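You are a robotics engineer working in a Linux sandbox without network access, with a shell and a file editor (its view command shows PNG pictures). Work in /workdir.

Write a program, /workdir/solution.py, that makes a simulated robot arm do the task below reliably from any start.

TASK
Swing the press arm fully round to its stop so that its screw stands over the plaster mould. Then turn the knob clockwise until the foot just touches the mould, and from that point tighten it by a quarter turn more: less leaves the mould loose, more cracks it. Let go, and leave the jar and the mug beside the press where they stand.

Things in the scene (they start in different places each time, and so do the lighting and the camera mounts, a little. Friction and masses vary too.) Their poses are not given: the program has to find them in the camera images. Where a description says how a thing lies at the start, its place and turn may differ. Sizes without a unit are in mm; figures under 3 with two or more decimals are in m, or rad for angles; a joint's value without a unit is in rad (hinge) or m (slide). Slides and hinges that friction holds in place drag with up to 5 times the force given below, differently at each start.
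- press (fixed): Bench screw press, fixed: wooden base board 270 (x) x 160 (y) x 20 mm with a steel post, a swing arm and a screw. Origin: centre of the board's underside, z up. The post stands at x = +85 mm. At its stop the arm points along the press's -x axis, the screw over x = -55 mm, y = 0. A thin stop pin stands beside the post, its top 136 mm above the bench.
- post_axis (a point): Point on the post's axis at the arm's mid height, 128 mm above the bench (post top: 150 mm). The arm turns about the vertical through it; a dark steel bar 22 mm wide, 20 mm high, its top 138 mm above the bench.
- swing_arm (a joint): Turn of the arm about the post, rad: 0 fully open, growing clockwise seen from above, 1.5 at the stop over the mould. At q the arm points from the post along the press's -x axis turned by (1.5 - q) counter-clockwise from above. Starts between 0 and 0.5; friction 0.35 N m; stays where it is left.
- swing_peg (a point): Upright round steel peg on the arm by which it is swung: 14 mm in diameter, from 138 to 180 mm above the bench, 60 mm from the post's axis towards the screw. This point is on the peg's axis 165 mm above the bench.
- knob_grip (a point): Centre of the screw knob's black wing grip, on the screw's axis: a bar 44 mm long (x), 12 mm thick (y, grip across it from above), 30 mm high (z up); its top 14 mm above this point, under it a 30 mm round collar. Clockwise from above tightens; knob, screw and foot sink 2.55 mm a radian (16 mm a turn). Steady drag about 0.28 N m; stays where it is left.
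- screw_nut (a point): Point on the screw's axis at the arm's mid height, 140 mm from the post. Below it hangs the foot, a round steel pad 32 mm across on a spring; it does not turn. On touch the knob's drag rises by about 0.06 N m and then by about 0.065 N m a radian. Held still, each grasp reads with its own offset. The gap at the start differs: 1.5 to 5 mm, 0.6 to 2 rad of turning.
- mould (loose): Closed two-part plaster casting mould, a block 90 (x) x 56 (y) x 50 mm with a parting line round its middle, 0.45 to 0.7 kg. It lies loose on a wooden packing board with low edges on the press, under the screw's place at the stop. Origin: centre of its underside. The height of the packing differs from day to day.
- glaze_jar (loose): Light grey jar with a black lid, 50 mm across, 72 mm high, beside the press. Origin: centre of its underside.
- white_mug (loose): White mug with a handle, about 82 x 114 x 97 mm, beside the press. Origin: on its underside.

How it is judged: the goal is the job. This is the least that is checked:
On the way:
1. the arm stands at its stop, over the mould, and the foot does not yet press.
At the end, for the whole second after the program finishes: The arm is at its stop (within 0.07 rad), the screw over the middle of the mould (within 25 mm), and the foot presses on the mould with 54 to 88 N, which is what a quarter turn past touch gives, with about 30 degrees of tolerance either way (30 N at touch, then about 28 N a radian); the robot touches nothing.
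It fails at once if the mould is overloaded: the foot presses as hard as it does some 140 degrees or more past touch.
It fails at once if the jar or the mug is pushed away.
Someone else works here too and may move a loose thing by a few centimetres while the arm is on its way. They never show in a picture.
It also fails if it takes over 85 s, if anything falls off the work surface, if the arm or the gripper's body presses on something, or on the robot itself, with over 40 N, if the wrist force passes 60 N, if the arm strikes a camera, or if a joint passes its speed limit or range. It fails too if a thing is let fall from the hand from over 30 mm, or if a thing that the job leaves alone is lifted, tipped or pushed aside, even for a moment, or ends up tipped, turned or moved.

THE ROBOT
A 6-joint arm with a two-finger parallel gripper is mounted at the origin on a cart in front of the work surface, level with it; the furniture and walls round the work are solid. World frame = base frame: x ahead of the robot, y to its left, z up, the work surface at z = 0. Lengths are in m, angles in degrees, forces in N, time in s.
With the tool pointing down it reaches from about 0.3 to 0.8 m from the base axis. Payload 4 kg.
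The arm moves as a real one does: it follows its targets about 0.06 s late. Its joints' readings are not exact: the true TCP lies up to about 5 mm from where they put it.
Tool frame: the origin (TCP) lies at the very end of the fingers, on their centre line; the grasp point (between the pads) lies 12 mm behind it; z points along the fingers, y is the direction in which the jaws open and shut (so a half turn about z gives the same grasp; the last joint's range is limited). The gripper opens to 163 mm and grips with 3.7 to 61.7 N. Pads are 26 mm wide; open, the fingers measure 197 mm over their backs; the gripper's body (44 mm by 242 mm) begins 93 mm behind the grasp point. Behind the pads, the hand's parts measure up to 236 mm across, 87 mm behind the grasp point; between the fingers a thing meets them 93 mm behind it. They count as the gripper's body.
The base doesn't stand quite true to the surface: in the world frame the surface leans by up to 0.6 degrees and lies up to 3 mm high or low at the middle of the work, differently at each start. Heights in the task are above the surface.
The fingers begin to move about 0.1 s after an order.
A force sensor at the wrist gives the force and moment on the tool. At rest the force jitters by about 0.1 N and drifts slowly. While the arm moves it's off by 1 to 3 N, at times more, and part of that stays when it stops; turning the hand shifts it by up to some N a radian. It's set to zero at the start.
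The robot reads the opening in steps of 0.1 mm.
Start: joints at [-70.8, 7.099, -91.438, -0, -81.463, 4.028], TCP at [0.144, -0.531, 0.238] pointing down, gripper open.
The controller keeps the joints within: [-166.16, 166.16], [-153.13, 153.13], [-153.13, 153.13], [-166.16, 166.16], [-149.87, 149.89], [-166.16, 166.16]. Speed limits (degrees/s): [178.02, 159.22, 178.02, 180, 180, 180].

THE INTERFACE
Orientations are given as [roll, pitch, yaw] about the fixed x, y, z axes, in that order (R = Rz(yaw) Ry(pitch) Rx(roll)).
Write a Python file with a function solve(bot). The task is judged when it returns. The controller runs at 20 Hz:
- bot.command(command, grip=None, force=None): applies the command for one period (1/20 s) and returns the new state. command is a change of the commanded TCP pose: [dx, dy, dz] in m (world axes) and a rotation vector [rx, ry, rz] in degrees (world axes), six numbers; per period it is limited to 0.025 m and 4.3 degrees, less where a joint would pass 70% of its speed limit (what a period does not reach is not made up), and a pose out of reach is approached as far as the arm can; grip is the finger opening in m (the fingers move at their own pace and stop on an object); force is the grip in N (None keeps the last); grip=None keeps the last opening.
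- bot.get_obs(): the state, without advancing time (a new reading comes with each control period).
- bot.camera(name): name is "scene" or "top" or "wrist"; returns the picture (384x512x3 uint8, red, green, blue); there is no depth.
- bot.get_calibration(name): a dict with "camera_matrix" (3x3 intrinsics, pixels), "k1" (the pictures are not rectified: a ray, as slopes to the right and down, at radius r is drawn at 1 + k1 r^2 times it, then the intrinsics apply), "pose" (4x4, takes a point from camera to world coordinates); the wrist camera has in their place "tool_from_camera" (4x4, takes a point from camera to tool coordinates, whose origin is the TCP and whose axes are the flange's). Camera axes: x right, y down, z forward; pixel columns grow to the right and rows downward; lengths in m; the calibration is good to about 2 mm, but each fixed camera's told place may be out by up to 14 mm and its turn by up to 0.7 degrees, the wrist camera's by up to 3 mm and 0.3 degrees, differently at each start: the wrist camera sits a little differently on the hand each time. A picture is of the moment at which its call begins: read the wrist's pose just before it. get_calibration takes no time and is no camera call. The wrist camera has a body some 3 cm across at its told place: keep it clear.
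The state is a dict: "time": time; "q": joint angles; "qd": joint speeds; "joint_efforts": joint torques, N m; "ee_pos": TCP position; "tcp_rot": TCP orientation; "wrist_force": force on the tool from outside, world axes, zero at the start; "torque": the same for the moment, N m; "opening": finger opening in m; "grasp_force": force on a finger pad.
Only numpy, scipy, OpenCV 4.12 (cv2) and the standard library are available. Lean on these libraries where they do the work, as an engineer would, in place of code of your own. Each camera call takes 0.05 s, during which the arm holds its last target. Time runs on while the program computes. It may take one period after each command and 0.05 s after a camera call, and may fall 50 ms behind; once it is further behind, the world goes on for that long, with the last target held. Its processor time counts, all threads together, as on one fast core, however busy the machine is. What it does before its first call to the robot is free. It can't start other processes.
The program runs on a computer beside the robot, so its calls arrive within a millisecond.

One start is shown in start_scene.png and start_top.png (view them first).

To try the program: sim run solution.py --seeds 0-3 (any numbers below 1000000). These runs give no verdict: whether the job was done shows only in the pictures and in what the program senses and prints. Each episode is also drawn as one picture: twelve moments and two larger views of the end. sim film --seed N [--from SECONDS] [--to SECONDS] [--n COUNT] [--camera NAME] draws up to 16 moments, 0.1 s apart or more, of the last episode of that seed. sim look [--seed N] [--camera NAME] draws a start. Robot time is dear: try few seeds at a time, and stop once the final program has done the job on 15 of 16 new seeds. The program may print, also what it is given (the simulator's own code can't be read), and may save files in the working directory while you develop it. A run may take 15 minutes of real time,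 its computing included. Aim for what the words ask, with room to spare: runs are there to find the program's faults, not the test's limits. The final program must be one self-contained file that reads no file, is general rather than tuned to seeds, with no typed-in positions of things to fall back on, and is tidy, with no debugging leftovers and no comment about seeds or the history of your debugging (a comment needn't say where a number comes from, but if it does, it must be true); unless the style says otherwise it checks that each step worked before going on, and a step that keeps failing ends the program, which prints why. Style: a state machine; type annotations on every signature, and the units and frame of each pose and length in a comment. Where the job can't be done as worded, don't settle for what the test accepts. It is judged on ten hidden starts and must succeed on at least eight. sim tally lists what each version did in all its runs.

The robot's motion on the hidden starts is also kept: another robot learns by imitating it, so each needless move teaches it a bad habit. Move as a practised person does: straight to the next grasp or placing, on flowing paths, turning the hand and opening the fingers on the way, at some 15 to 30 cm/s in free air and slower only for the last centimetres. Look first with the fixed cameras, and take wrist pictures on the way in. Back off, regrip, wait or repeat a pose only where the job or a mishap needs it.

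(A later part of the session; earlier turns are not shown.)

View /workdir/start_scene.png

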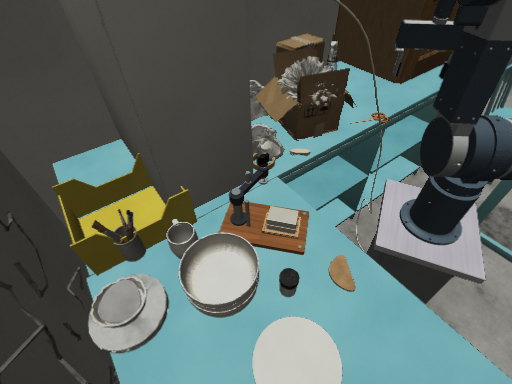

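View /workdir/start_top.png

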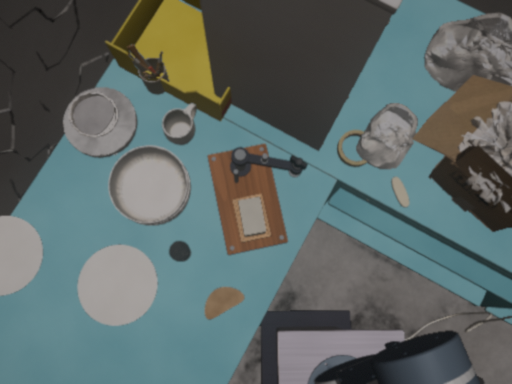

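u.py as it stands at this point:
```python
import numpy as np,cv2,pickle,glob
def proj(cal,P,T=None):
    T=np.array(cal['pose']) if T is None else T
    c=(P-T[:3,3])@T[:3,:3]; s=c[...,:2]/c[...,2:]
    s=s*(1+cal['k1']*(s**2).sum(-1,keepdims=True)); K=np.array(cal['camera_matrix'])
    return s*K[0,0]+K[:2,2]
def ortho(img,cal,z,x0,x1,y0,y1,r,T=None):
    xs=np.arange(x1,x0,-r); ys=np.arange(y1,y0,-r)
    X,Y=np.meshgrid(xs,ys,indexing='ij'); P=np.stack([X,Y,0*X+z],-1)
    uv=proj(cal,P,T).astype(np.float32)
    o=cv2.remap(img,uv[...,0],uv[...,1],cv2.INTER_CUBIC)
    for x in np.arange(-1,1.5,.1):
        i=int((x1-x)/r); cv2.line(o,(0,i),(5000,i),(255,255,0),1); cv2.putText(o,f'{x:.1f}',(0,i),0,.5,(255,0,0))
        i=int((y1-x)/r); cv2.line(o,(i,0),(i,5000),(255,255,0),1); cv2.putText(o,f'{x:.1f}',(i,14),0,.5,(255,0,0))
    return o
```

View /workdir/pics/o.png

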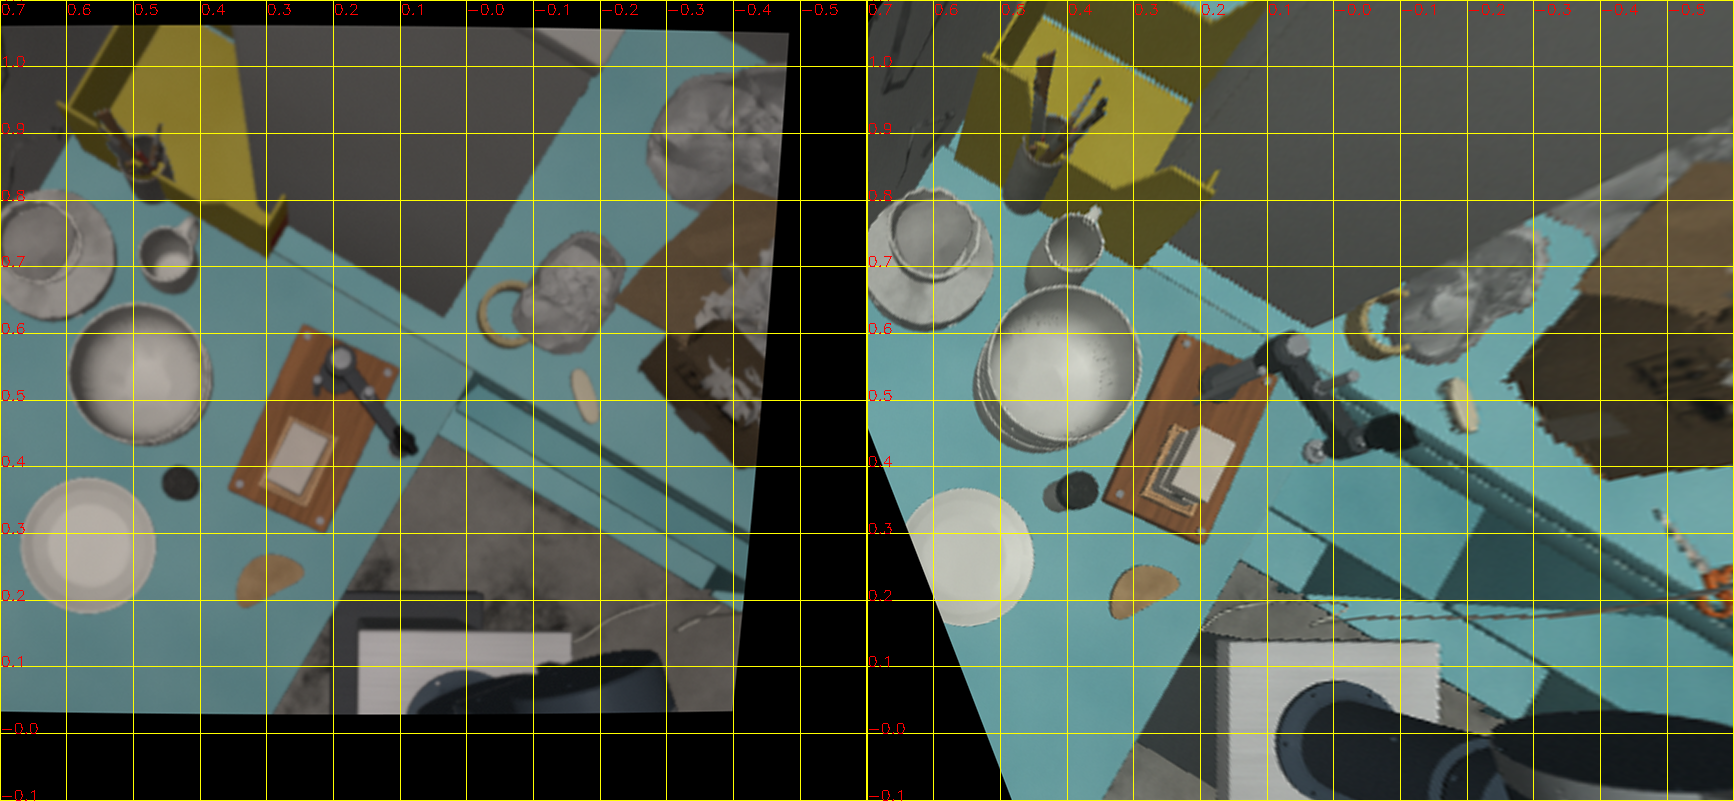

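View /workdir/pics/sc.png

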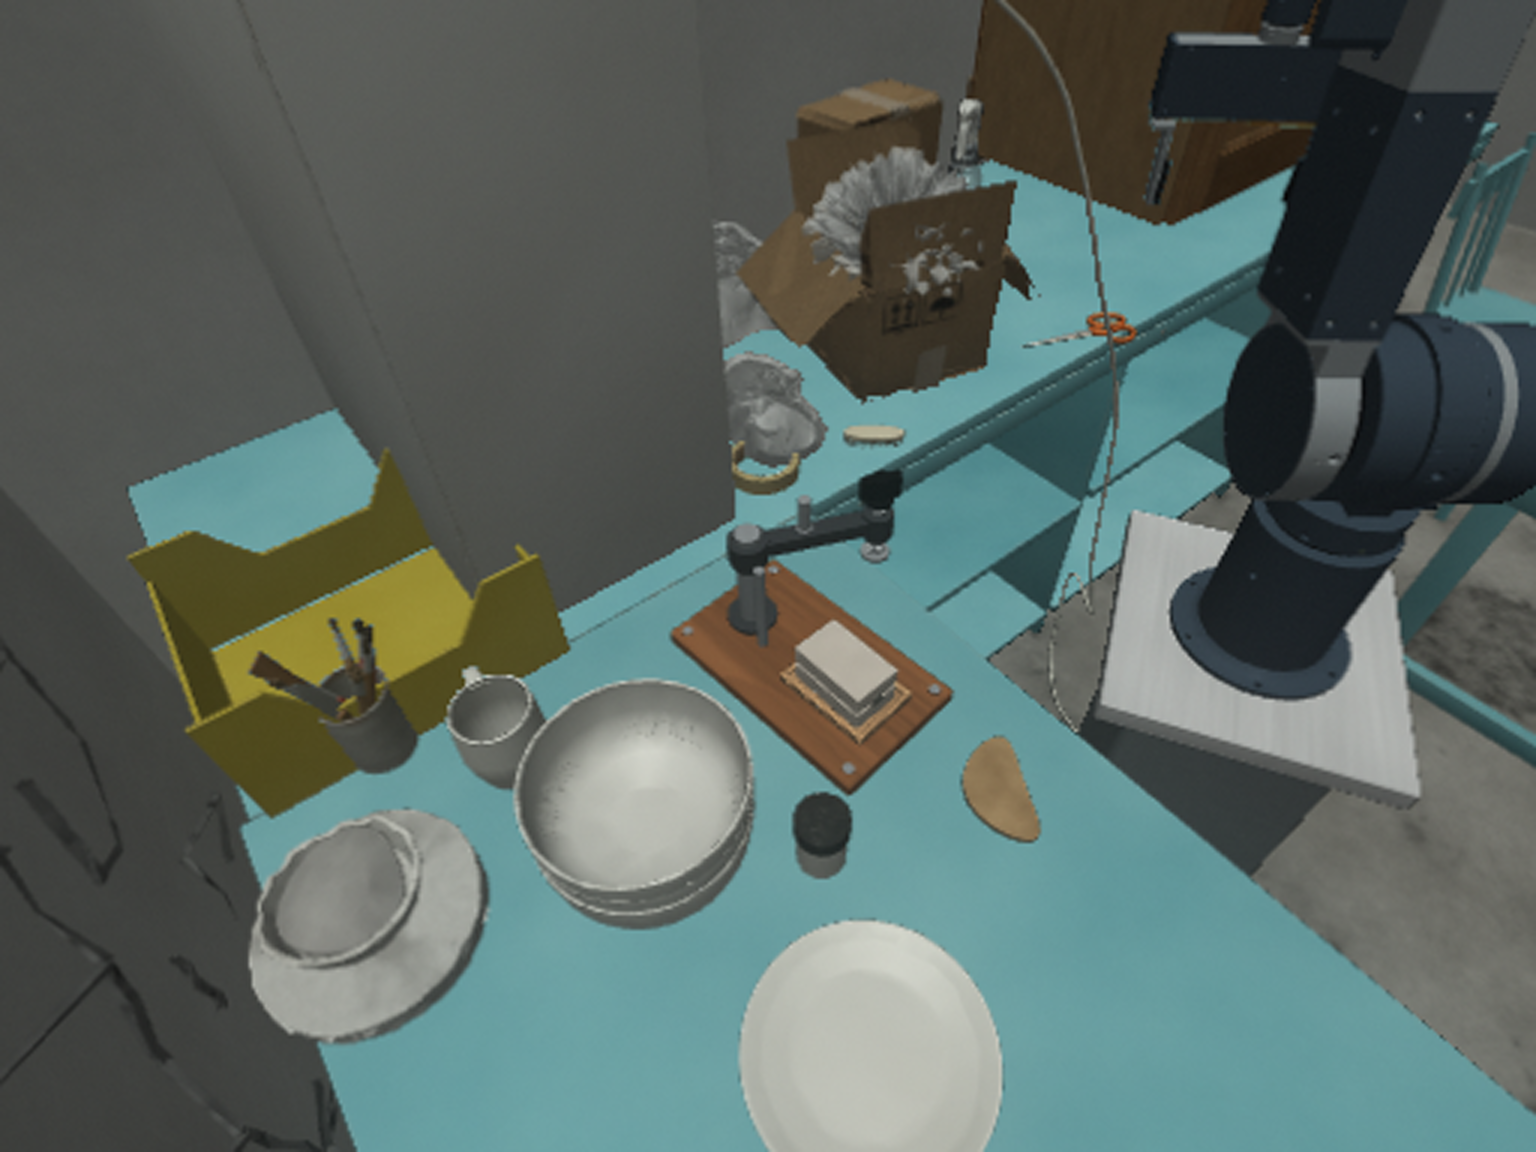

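```bash
cd /workdir; cat > top.py <<'E'
from u import *
from scipy import ndimage, optimize
import time
def plan(img,cal,z,c,half,r,T=None):
    n=int(round(2*half/r)); g=(np.arange(n)-(n-1)/2)*r
    X,Y=np.meshgrid(c[0]+g,c[1]+g); P=np.stack([X,Y,0*X+z],-1)
    uv=proj(cal,P,T).astype(np.float32)
    return cv2.remap(img,uv[...,0],uv[...,1],cv2.INTER_LINEAR),P[...,:2]
def back(cal,uv,z,T=None):
    T=np.array(cal['pose']) if T is None else T
    s=cv2.undistortPoints(np.array(uv,float).reshape(-1,1,2),np.array(cal['camera_matrix']),np.array([cal['k1'],0,0,0])).reshape(-1,2)
    r=np.c_[s,np.ones(len(s))]@T[:3,:3].T
    return T[:2,3]+r[:,:2]*((z-T[2,3])/r[:,2:])
def samp(im,cal,P,T=None):
    uv=proj(cal,P,T); return ndimage.map_coordinates(im,[uv[...,1],uv[...,0]],order=1,mode='nearest')
def find(img,cal):
    f=img.astype(np.float32); R,G,B=f[...,0],f[...,1],f[...,2]
    wood=((R-B)/(R+B+1)>0.2)&(R>1.2*G)&(R>40)
    best=None
    for c in cv2.findContours(wood.astype(np.uint8),cv2.RETR_EXTERNAL,cv2.CHAIN_APPROX_NONE)[0]:
        if len(c)<60: continue
        (cx,cy),(w,h),a=cv2.minAreaRect((back(cal,c[:,0],.02)*1000).astype(np.float32))
        if w<h: w,h,a=h,w,a+90
        e=abs(w-270)+abs(h-160)
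        if best is None or e<best[0]: best=(e,np.array([cx,cy])/1000,np.radians(a),w,h)
    e,c,a,w,h=best
    gr=f.max(2)
    ax=np.array([np.cos(a),np.sin(a)])
    s=[samp(gr,cal,np.array([[*(c+k*0.055*ax),.07]]))[0] for k in(1,-1)]
    if s[0]>s[1]: a+=np.pi; ax=-ax
    a=(a+np.pi)%(2*np.pi)-np.pi
    post=c+.085*ax
    qs=np.arange(-.2,1.6,.01); t=a+np.pi+1.5-qs
    rr=np.linspace(.08,.15,15)
    P=np.stack([post[0]+np.cos(t)[:,None]*rr,post[1]+np.sin(t)[:,None]*rr,0*t[:,None]+0*rr+.14],-1)
    sc=ndimage.gaussian_filter1d(samp(gr,cal,P).mean(1),3)
    return c,a,post,qs[sc.argmin()],(e,w,h)
if __name__=='__main__':
  L=[]
  for f in sorted(glob.glob('d/s*.pkl')):
    d=pickle.load(open(f,'rb')); cal=d['top_cal']
    t0=time.time();c,a,post,q,e=find(d['top'],cal)
    t=a+np.pi+1.5-q; peg=post+.06*np.array([np.cos(t),np.sin(t)])
    im,P=plan(d['top'],cal,0,post,.3,.003)
    hsv=cv2.cvtColor(im,cv2.COLOR_RGB2HSV)
    pil=samp(d['top'].max(2).astype(float),cal,np.array([[.8,.1,0],[.33,.03,0],[.2,.4,0]]))
    m=((hsv[...,1]<60)&(hsv[...,2]<85)).astype(np.uint8)
    m=cv2.morphologyEx(m,cv2.MORPH_OPEN,np.ones((15,15),np.uint8))
    dd=np.linalg.norm(P[m>0]-peg,axis=1).min()
    print(f,c.round(3),round(np.degrees(a)),post.round(3),round(q,2),np.round(e),peg.round(3),round(dd,3),pil.round(),round(time.time()-t0,3))
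    im[m>0,0]=200; L.append(im)
  while len(L)%5:L.append(0*L[0])
  cv2.imwrite('pics/o.png',cv2.resize(np.vstack([np.hstack(L[i:i+5]) for i in range(0,len(L),5)])[:,:,::-1],None,fx=1.5,fy=1.5))
E
python3 top.py
```

View /workdir/pics/o.png

```text
d/s250442.pkl [0.416 0.269] -2 [0.501 0.266] 0.32 [ 11. 265. 155.] [0.476 0.211] 0.195 [ 55. 102. 130.] 0.053
d/s250833.pkl [0.517 0.255] -10 [0.601 0.24 ] 0.05 [ 10. 265. 155.] [0.584 0.183] 0.098 [ 50. 100. 126.] 0.031
d/s258307.pkl [0.472 0.243] 14 [0.554 0.264] 0.4 [ 12. 263. 155.] [0.541 0.205] 0.149 [ 50. 100. 131.] 0.026
d/s263112.pkl [0.5   0.219] 12 [0.583 0.237] 0.07 [  9. 266. 156.] [0.587 0.177] 0.103 [ 58. 101. 136.] 0.037
d/s269350.pkl [0.5   0.281] -9 [0.584 0.268] 0.21 [  6. 268. 157.] [0.558 0.214] 0.151 [ 63. 104. 138.] 0.031
d/s269629.pkl [0.461 0.248] -2 [0.546 0.245] -0.01 [  8. 266. 156.] [0.54  0.185] 0.152 [ 50.  99. 128.] 0.026
d/s270719.pkl [0.504 0.23 ] -21 [0.584 0.2  ] 0.13 [  9. 266. 156.] [0.552 0.15 ] 0.117 [ 55.  99. 128.] 0.038
d/s271919.pkl [0.455 0.174] 3 [0.54  0.178] 0.21 [  7. 266. 157.] [0.526 0.12 ] 0.129 [ 63.  96. 137.] 0.035
d/s272680.pkl [0.507 0.292] 27 [0.583 0.33 ] 0.47 [  9. 265. 156.] [0.579 0.27 ] 0.151 [ 53.  93. 123.] 0.031
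d/s282419.pkl [0.48  0.233] -22 [0.558 0.201] 0.27 [ 11. 264. 155.] [0.518 0.156] 0.141 [ 72. 106. 143.] 0.031
d/s288979.pkl [0.455 0.23 ] -25 [0.532 0.195] 0.4 [  6. 267. 157.] [0.485 0.158] 0.183 [ 70.  95. 133.] 0.031
d/s290308.pkl [0.486 0.244] -6 [0.571 0.235] 0.15 [ 12. 263. 155.] [0.551 0.178] 0.109 [ 57.  98. 135.] 0.04
d/s290398.pkl [0.493 0.21 ] 6 [0.578 0.219] 0.21 [ 12. 263. 155.] [0.567 0.16 ] 0.092 [ 58.  99. 128.] 0.028
d/s292274.pkl [0.5   0.184] -12 [0.583 0.167] 0.03 [  8. 266. 155.] [0.565 0.11 ] 0.097 [ 60.  99. 130.] 0.056
```

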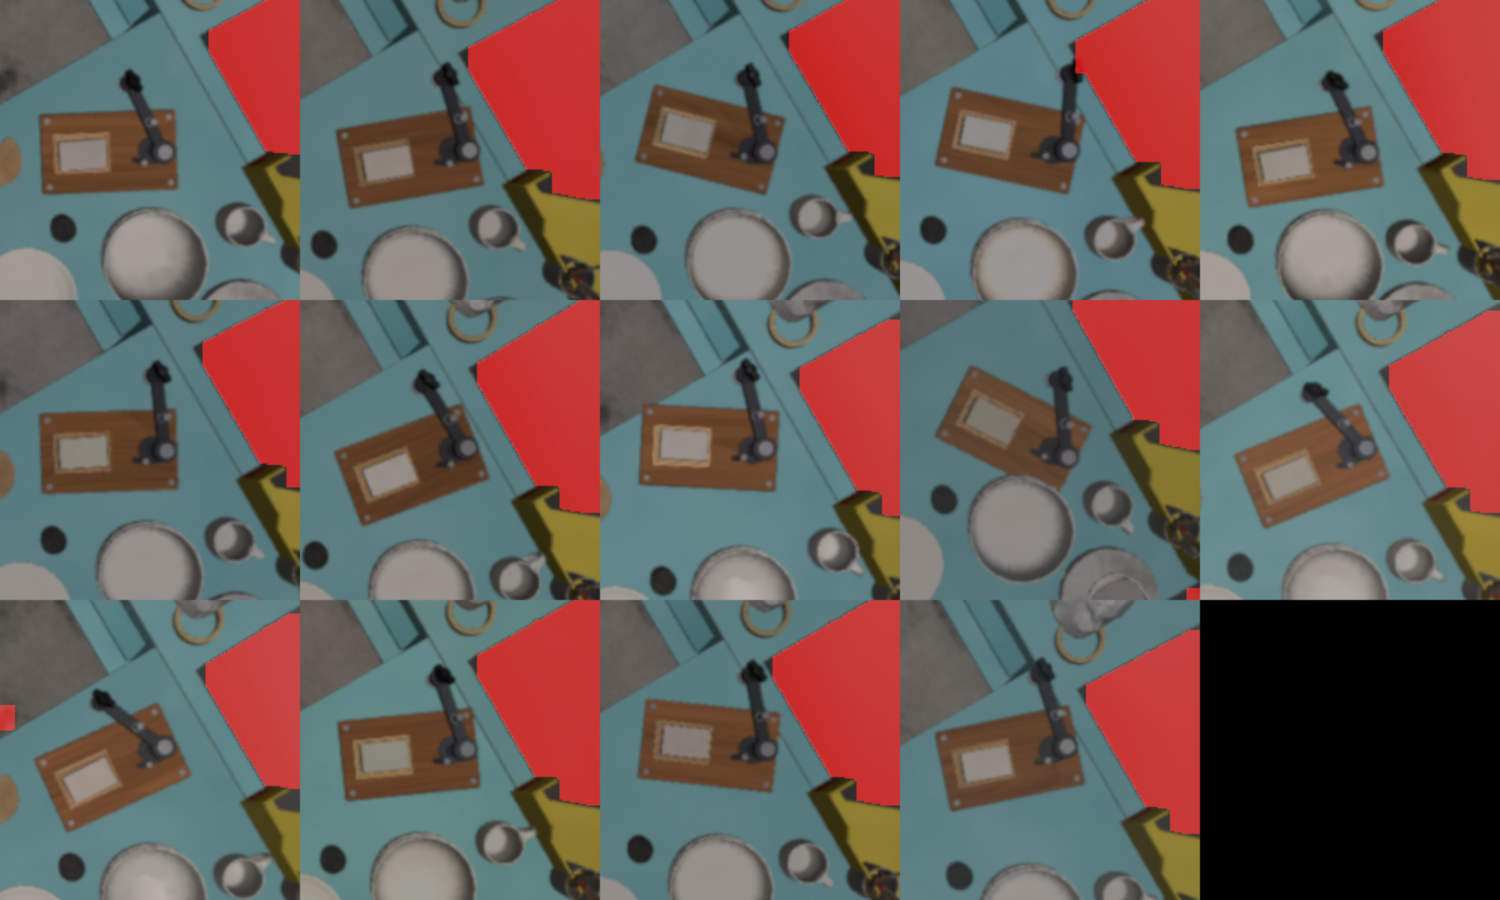

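```bash
cd /workdir; (cat u.py; sed -e '/^from u/d' -e '/^if __name__/,$d' top.py; cat <<'E'
from scipy.spatial.transform import Rotation as Ro
def solve(bot):
    cal=bot.get_calibration('top'); img=bot.camera('top')
    c,a,post,q,e=find(img,cal)
    t=a+np.pi+1.5-q; peg=post+.06*np.array([np.cos(t),np.sin(t)])
    o=bot.get_obs(); p0=np.array(o['ee_pos']); y0=o['tcp_rot'][2]
    C=np.array([p0,p0+[.08,.12,.16],[peg[0]-.17,peg[1]+.02,.40],[peg[0]-.02,peg[1]+.01,.24]])
    N=80; p=p0; y=y0; pics=[]; log=[]
    for i in range(1,N+8):
        u=min(i/N,1); s=u*u*(3-2*u)
        pn=np.array([(1-s)**3,3*s*(1-s)**2,3*s*s*(1-s),s**3])@C
        v=min(1,u/.8); yn=y0+(150-y0)*(0.6*v+0.4*v*v*(3-2*v))
        o=bot.command([*(pn-p),0,0,yn-y]); p,y=pn,yn; log.append((p,y,o))
        if i in(48,56,64,72,87):
            pics.append((bot.get_obs(),bot.camera('wrist')))
    sc=bot.camera('scene')
    pickle.dump(dict(pics=pics,log=log,top=img,top_cal=cal,wrist_cal=bot.get_calibration('wrist'),scene=sc,est=(c,a,post,q)),open(f'd/w{int(cal["pose"][0][3]*1e6)}.pkl','wb'))
    print(p,y,o)
E
) > ex1.py; sim run ex1.py --seeds 0-3; cat > v2.py <<'E'
from u import *
cv2.imwrite('pics/o.png',np.vstack([np.hstack([im for o,im in pickle.load(open(f,'rb'))['pics'][1:]]) for f in sorted(glob.glob('d/w*'))])[:,:,::-1])
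E
python3 v2.py
```

View /workdir/pics/o.png

```text
seed 0: ran (6.0 s)
  peaks (forces smoothed over 0.04 s; joint_speed as a share of its limit): {'wrist_N': 2.78, 'joint_speed': 0.4}
  printed:
    [0.46513883 0.1676448  0.24      ] 150.0 {'time': 4.6, 'q': array([ 2.42390606e+01, -1.67088028e+00, -1.00314068e+02,  2.95220152e-03,
           -8.14363028e+01, -1.25759284e+02]), 'qd': array([-6.38159000e-05,  4.91980742e-02, -2.74605800e-02, -2.59383370e-02,
           -4.34910427e-02, -3.67041010e-02]), 'joint_efforts': array([ -7.3276568 , -29.80079234,  30.78136605,  -1.10792853,
             1.24580628,  -0.29356283]), 'ee_pos': array([0.46513262, 0.16708539, 0.24017969]), 'tcp_rot': array([-1.79937201e+02, -4.88211903e-02,  1.49997876e+02]), 'wrist_force': array([ 1.18831087, -5.24218312, -0.23955345]), 'torque': array([-0.17790154, -0.04163535,  0.04010867]), 'grasp_force': 0.0, 'opening': 0.163308}
seed 1: ran (6.05 s, 0.05 s of it while the program computed)
  peaks (forces smoothed over 0.04 s; joint_speed as a share of its limit): {'wrist_N': 2.95, 'joint_speed': 0.39}
  printed:
    [0.53148555 0.18798711 0.24      ] 150.0 {'time': 4.65, 'q': array([ 2.34031328e+01,  9.27233836e+00, -8.89074412e+01,  2.36378607e-03,
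           -8.18896384e+01, -1.26600100e+02]), 'qd': array([0.00388706, 0.00669946, 0.02013232, 0.0009211 , 0.05043883,
           0.07546945]), 'joint_efforts': array([ -7.88064855, -36.44512354,  30.33306659,  -1.03158338,
             1.35045918,  -0.21085088]), 'ee_pos': array([0.53134554, 0.18790152, 0.23968099]), 'tcp_rot': array([-1.79945665e+02, -4.32672086e-02,  1.50002878e+02]), 'wrist_force': array([-3.37687836,  1.88181914, -0.04236925]), 'torque': array([0.01347421, 0.01916075, 0.0253806 ]), 'grasp_force': 0.0, 'opening': 0.163308}
seed 2: ran (6.07 s, 0.07 s of it while the program computed)
  peaks (forces smoothed over 0.04 s; joint_speed as a share of its limit): {'wrist_N': 3.06, 'joint_speed': 0.42}
  printed:
    [0.53780562 0.22356262 0.24      ] 150.0 {'time': 4.6667, 'q': array([ 2.63212141e+01,  1.21896075e+01, -8.55473227e+01,  2.89798138e-03,
           -8.23385287e+01, -1.23675204e+02]), 'qd': array([ 0.01102543,  0.03708508, -0.04945319, -0.04045706,  0.01436613,
            0.03762101]), 'joint_efforts': array([ -7.21652706, -38.44978239,  30.77867738,  -0.9870886 ,
             1.37344519,  -0.26102983]), 'ee_pos': array([0.53777529, 0.22296488, 0.24014947]), 'tcp_rot': array([-1.79938796e+02, -4.42304984e-02,  1.49996006e+02]), 'wrist_force': array([-0.90926277,  0.10521782,  0.23088942]), 'torque': array([-0.0021043,  0.0022973,  0.0119242]), 'grasp_force': 0.0, 'opening': 0.163308}
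seed 3: ran (6.0 s)
  peaks (forces smoothed over 0.04 s; joint_speed as a share of its limit): {'wrist_N': 2.7, 'joint_speed': 0.36}
  printed:
    [0.50626731 0.12991286 0.24      ] 150.0 {'time': 4.6, 'q': array([ 1.85834380e+01,  2.81433316e+00, -9.57987552e+01,  3.13692484e-03,
           -8.14648780e+01, -1.31423560e+02]), 'qd': array([ 0.02224889, -0.00845129, -0.01989276, -0.04005229,  0.02298452,
           -0.04510245]), 'joint_efforts': array([ -8.05284045, -33.61280492,  30.36361069,  -1.05475034,
             1.24383611,  -0.29837343]), 'ee_pos': array([0.50623241, 0.12947831, 0.24016147]), 'tcp_rot': array([-1.79943590e+02, -5.39097689e-02,  1.50006504e+02]), 'wrist_force': array([-0.59904387, -1.38162493, -0.00986364]), 'torque': array([-0.01527461,  0.02124721,  0.01459887]), 'grasp_force': 0.0, 'opening': 0.163308}
seed 0 drawn, picture: /workdir/pics/film_18_0.png
seed 1 drawn, picture: /workdir/pics/film_18_1.png
seed 2 drawn, picture: /workdir/pics/film_18_2.png
seed 3 drawn, picture: /workdir/pics/film_18_3.png
4 run
```

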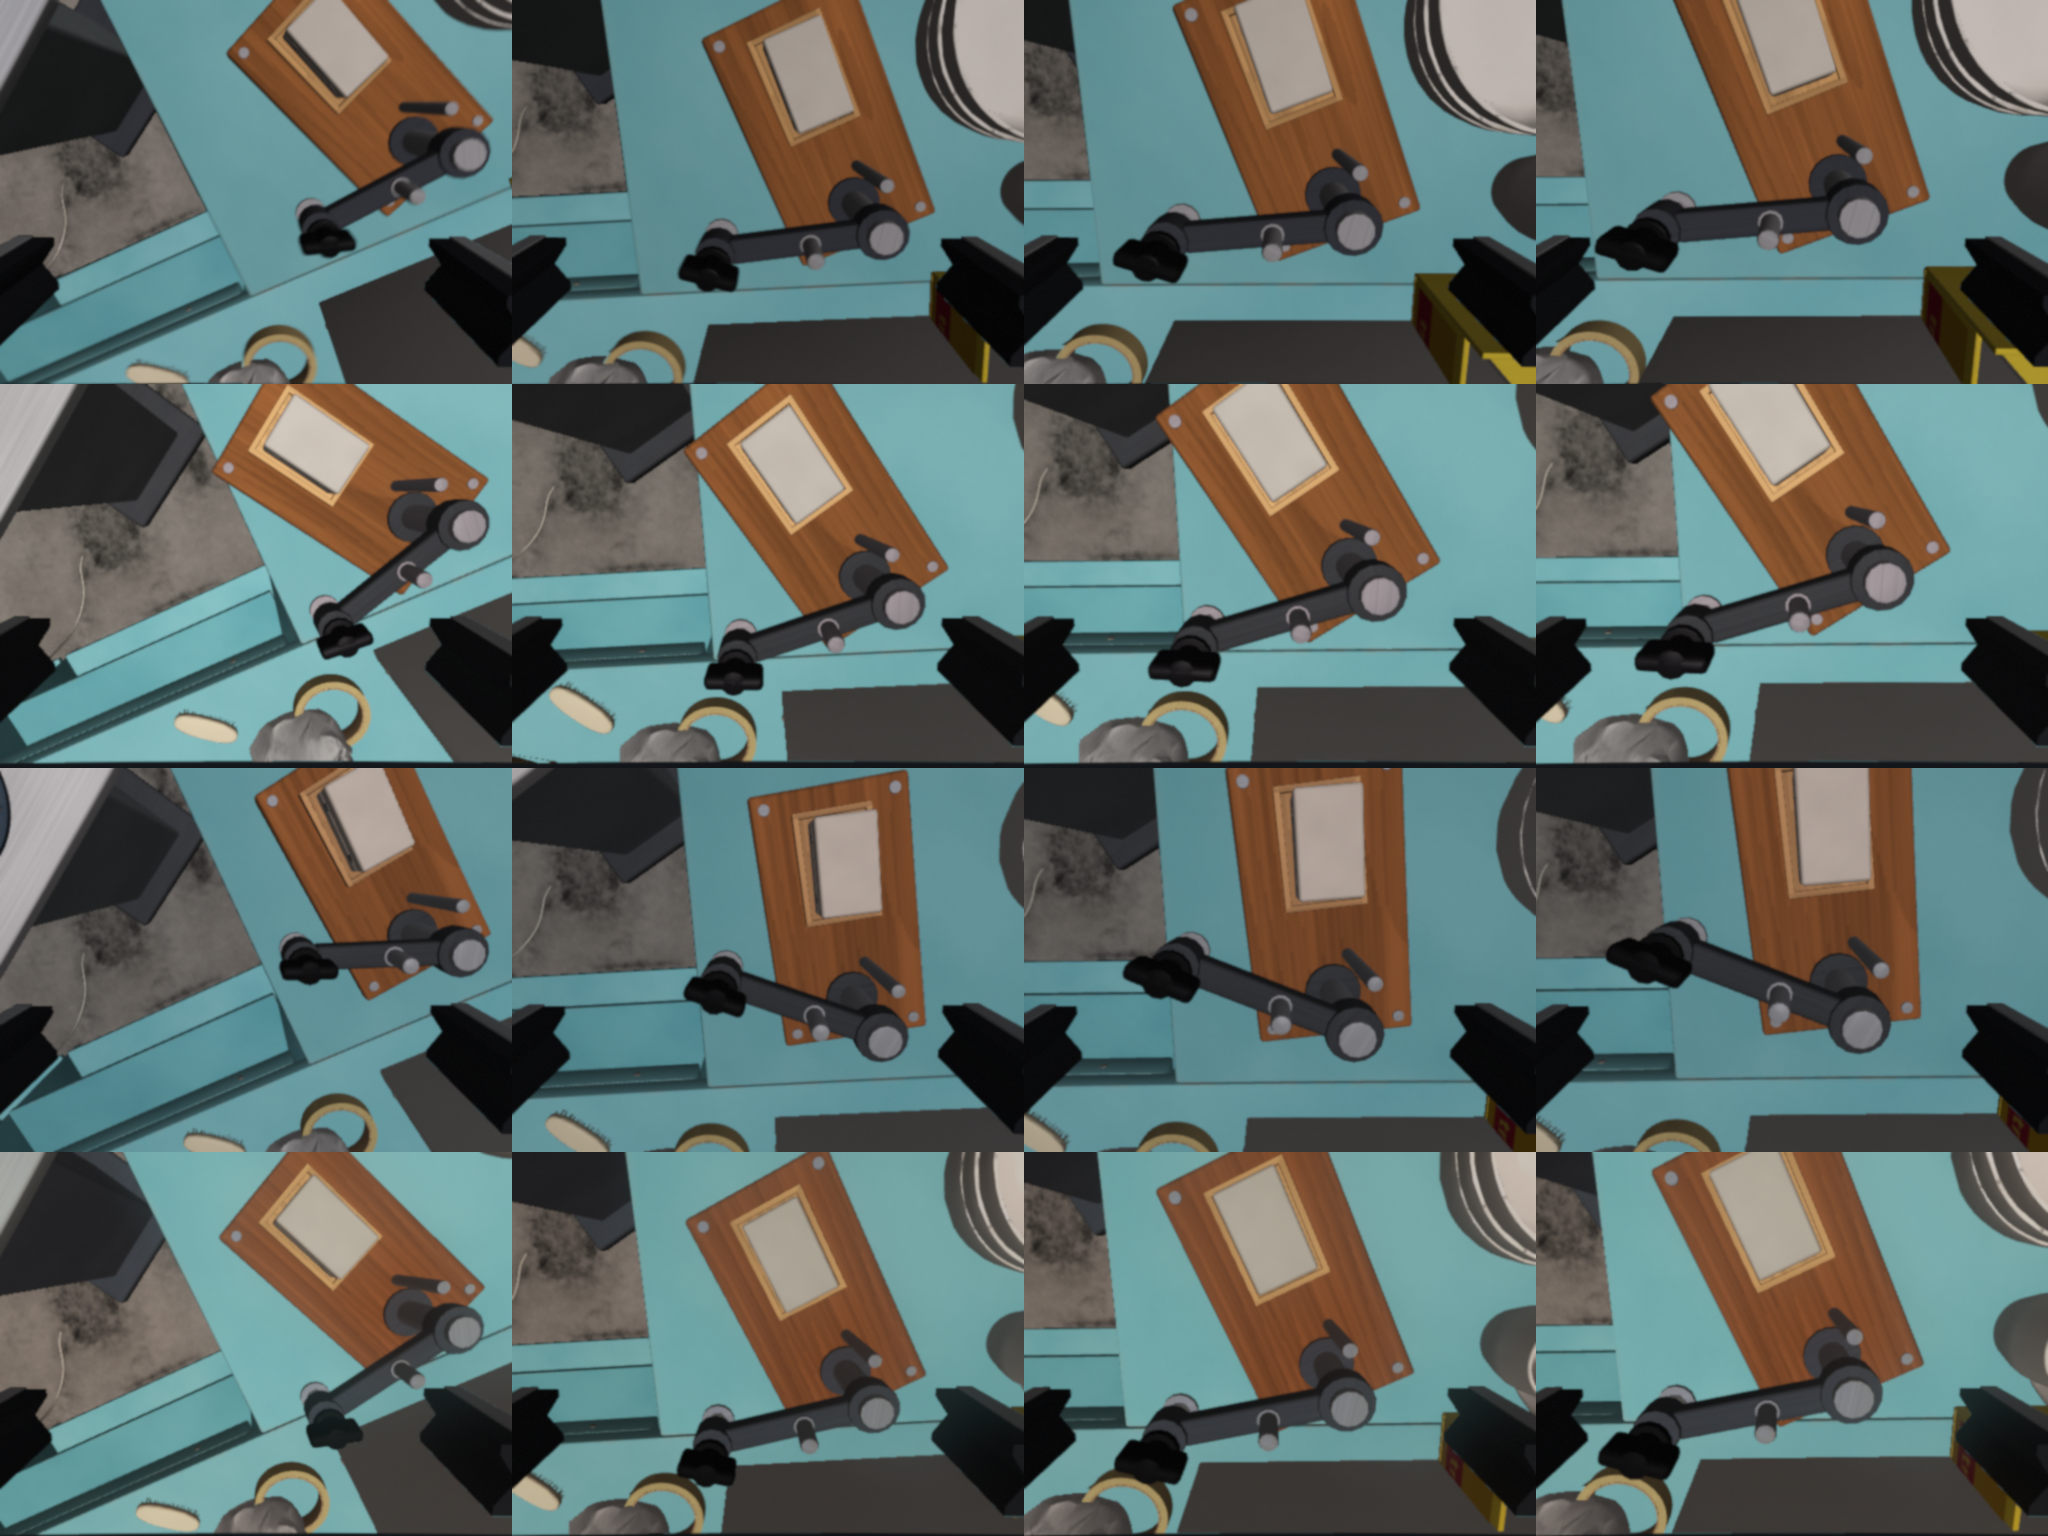

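```bash
cd /workdir; python3 -c "
from u import *
L=[]
for f in sorted(glob.glob('d/w*')):
    im=pickle.load(open(f,'rb'))['pics'][-1][1][110:340,40:400]
    L.append(cv2.resize((255*(im/255)**.55).astype(np.uint8),None,fx=2.7,fy=2.7,interpolation=cv2.INTER_CUBIC))
cv2.imwrite('pics/o.png',np.vstack([np.hstack(L[:2]),np.hstack(L[2:])])[:,:,::-1])"
```

View /workdir/pics/o.png

View /workdir/pics/film_18_1.png

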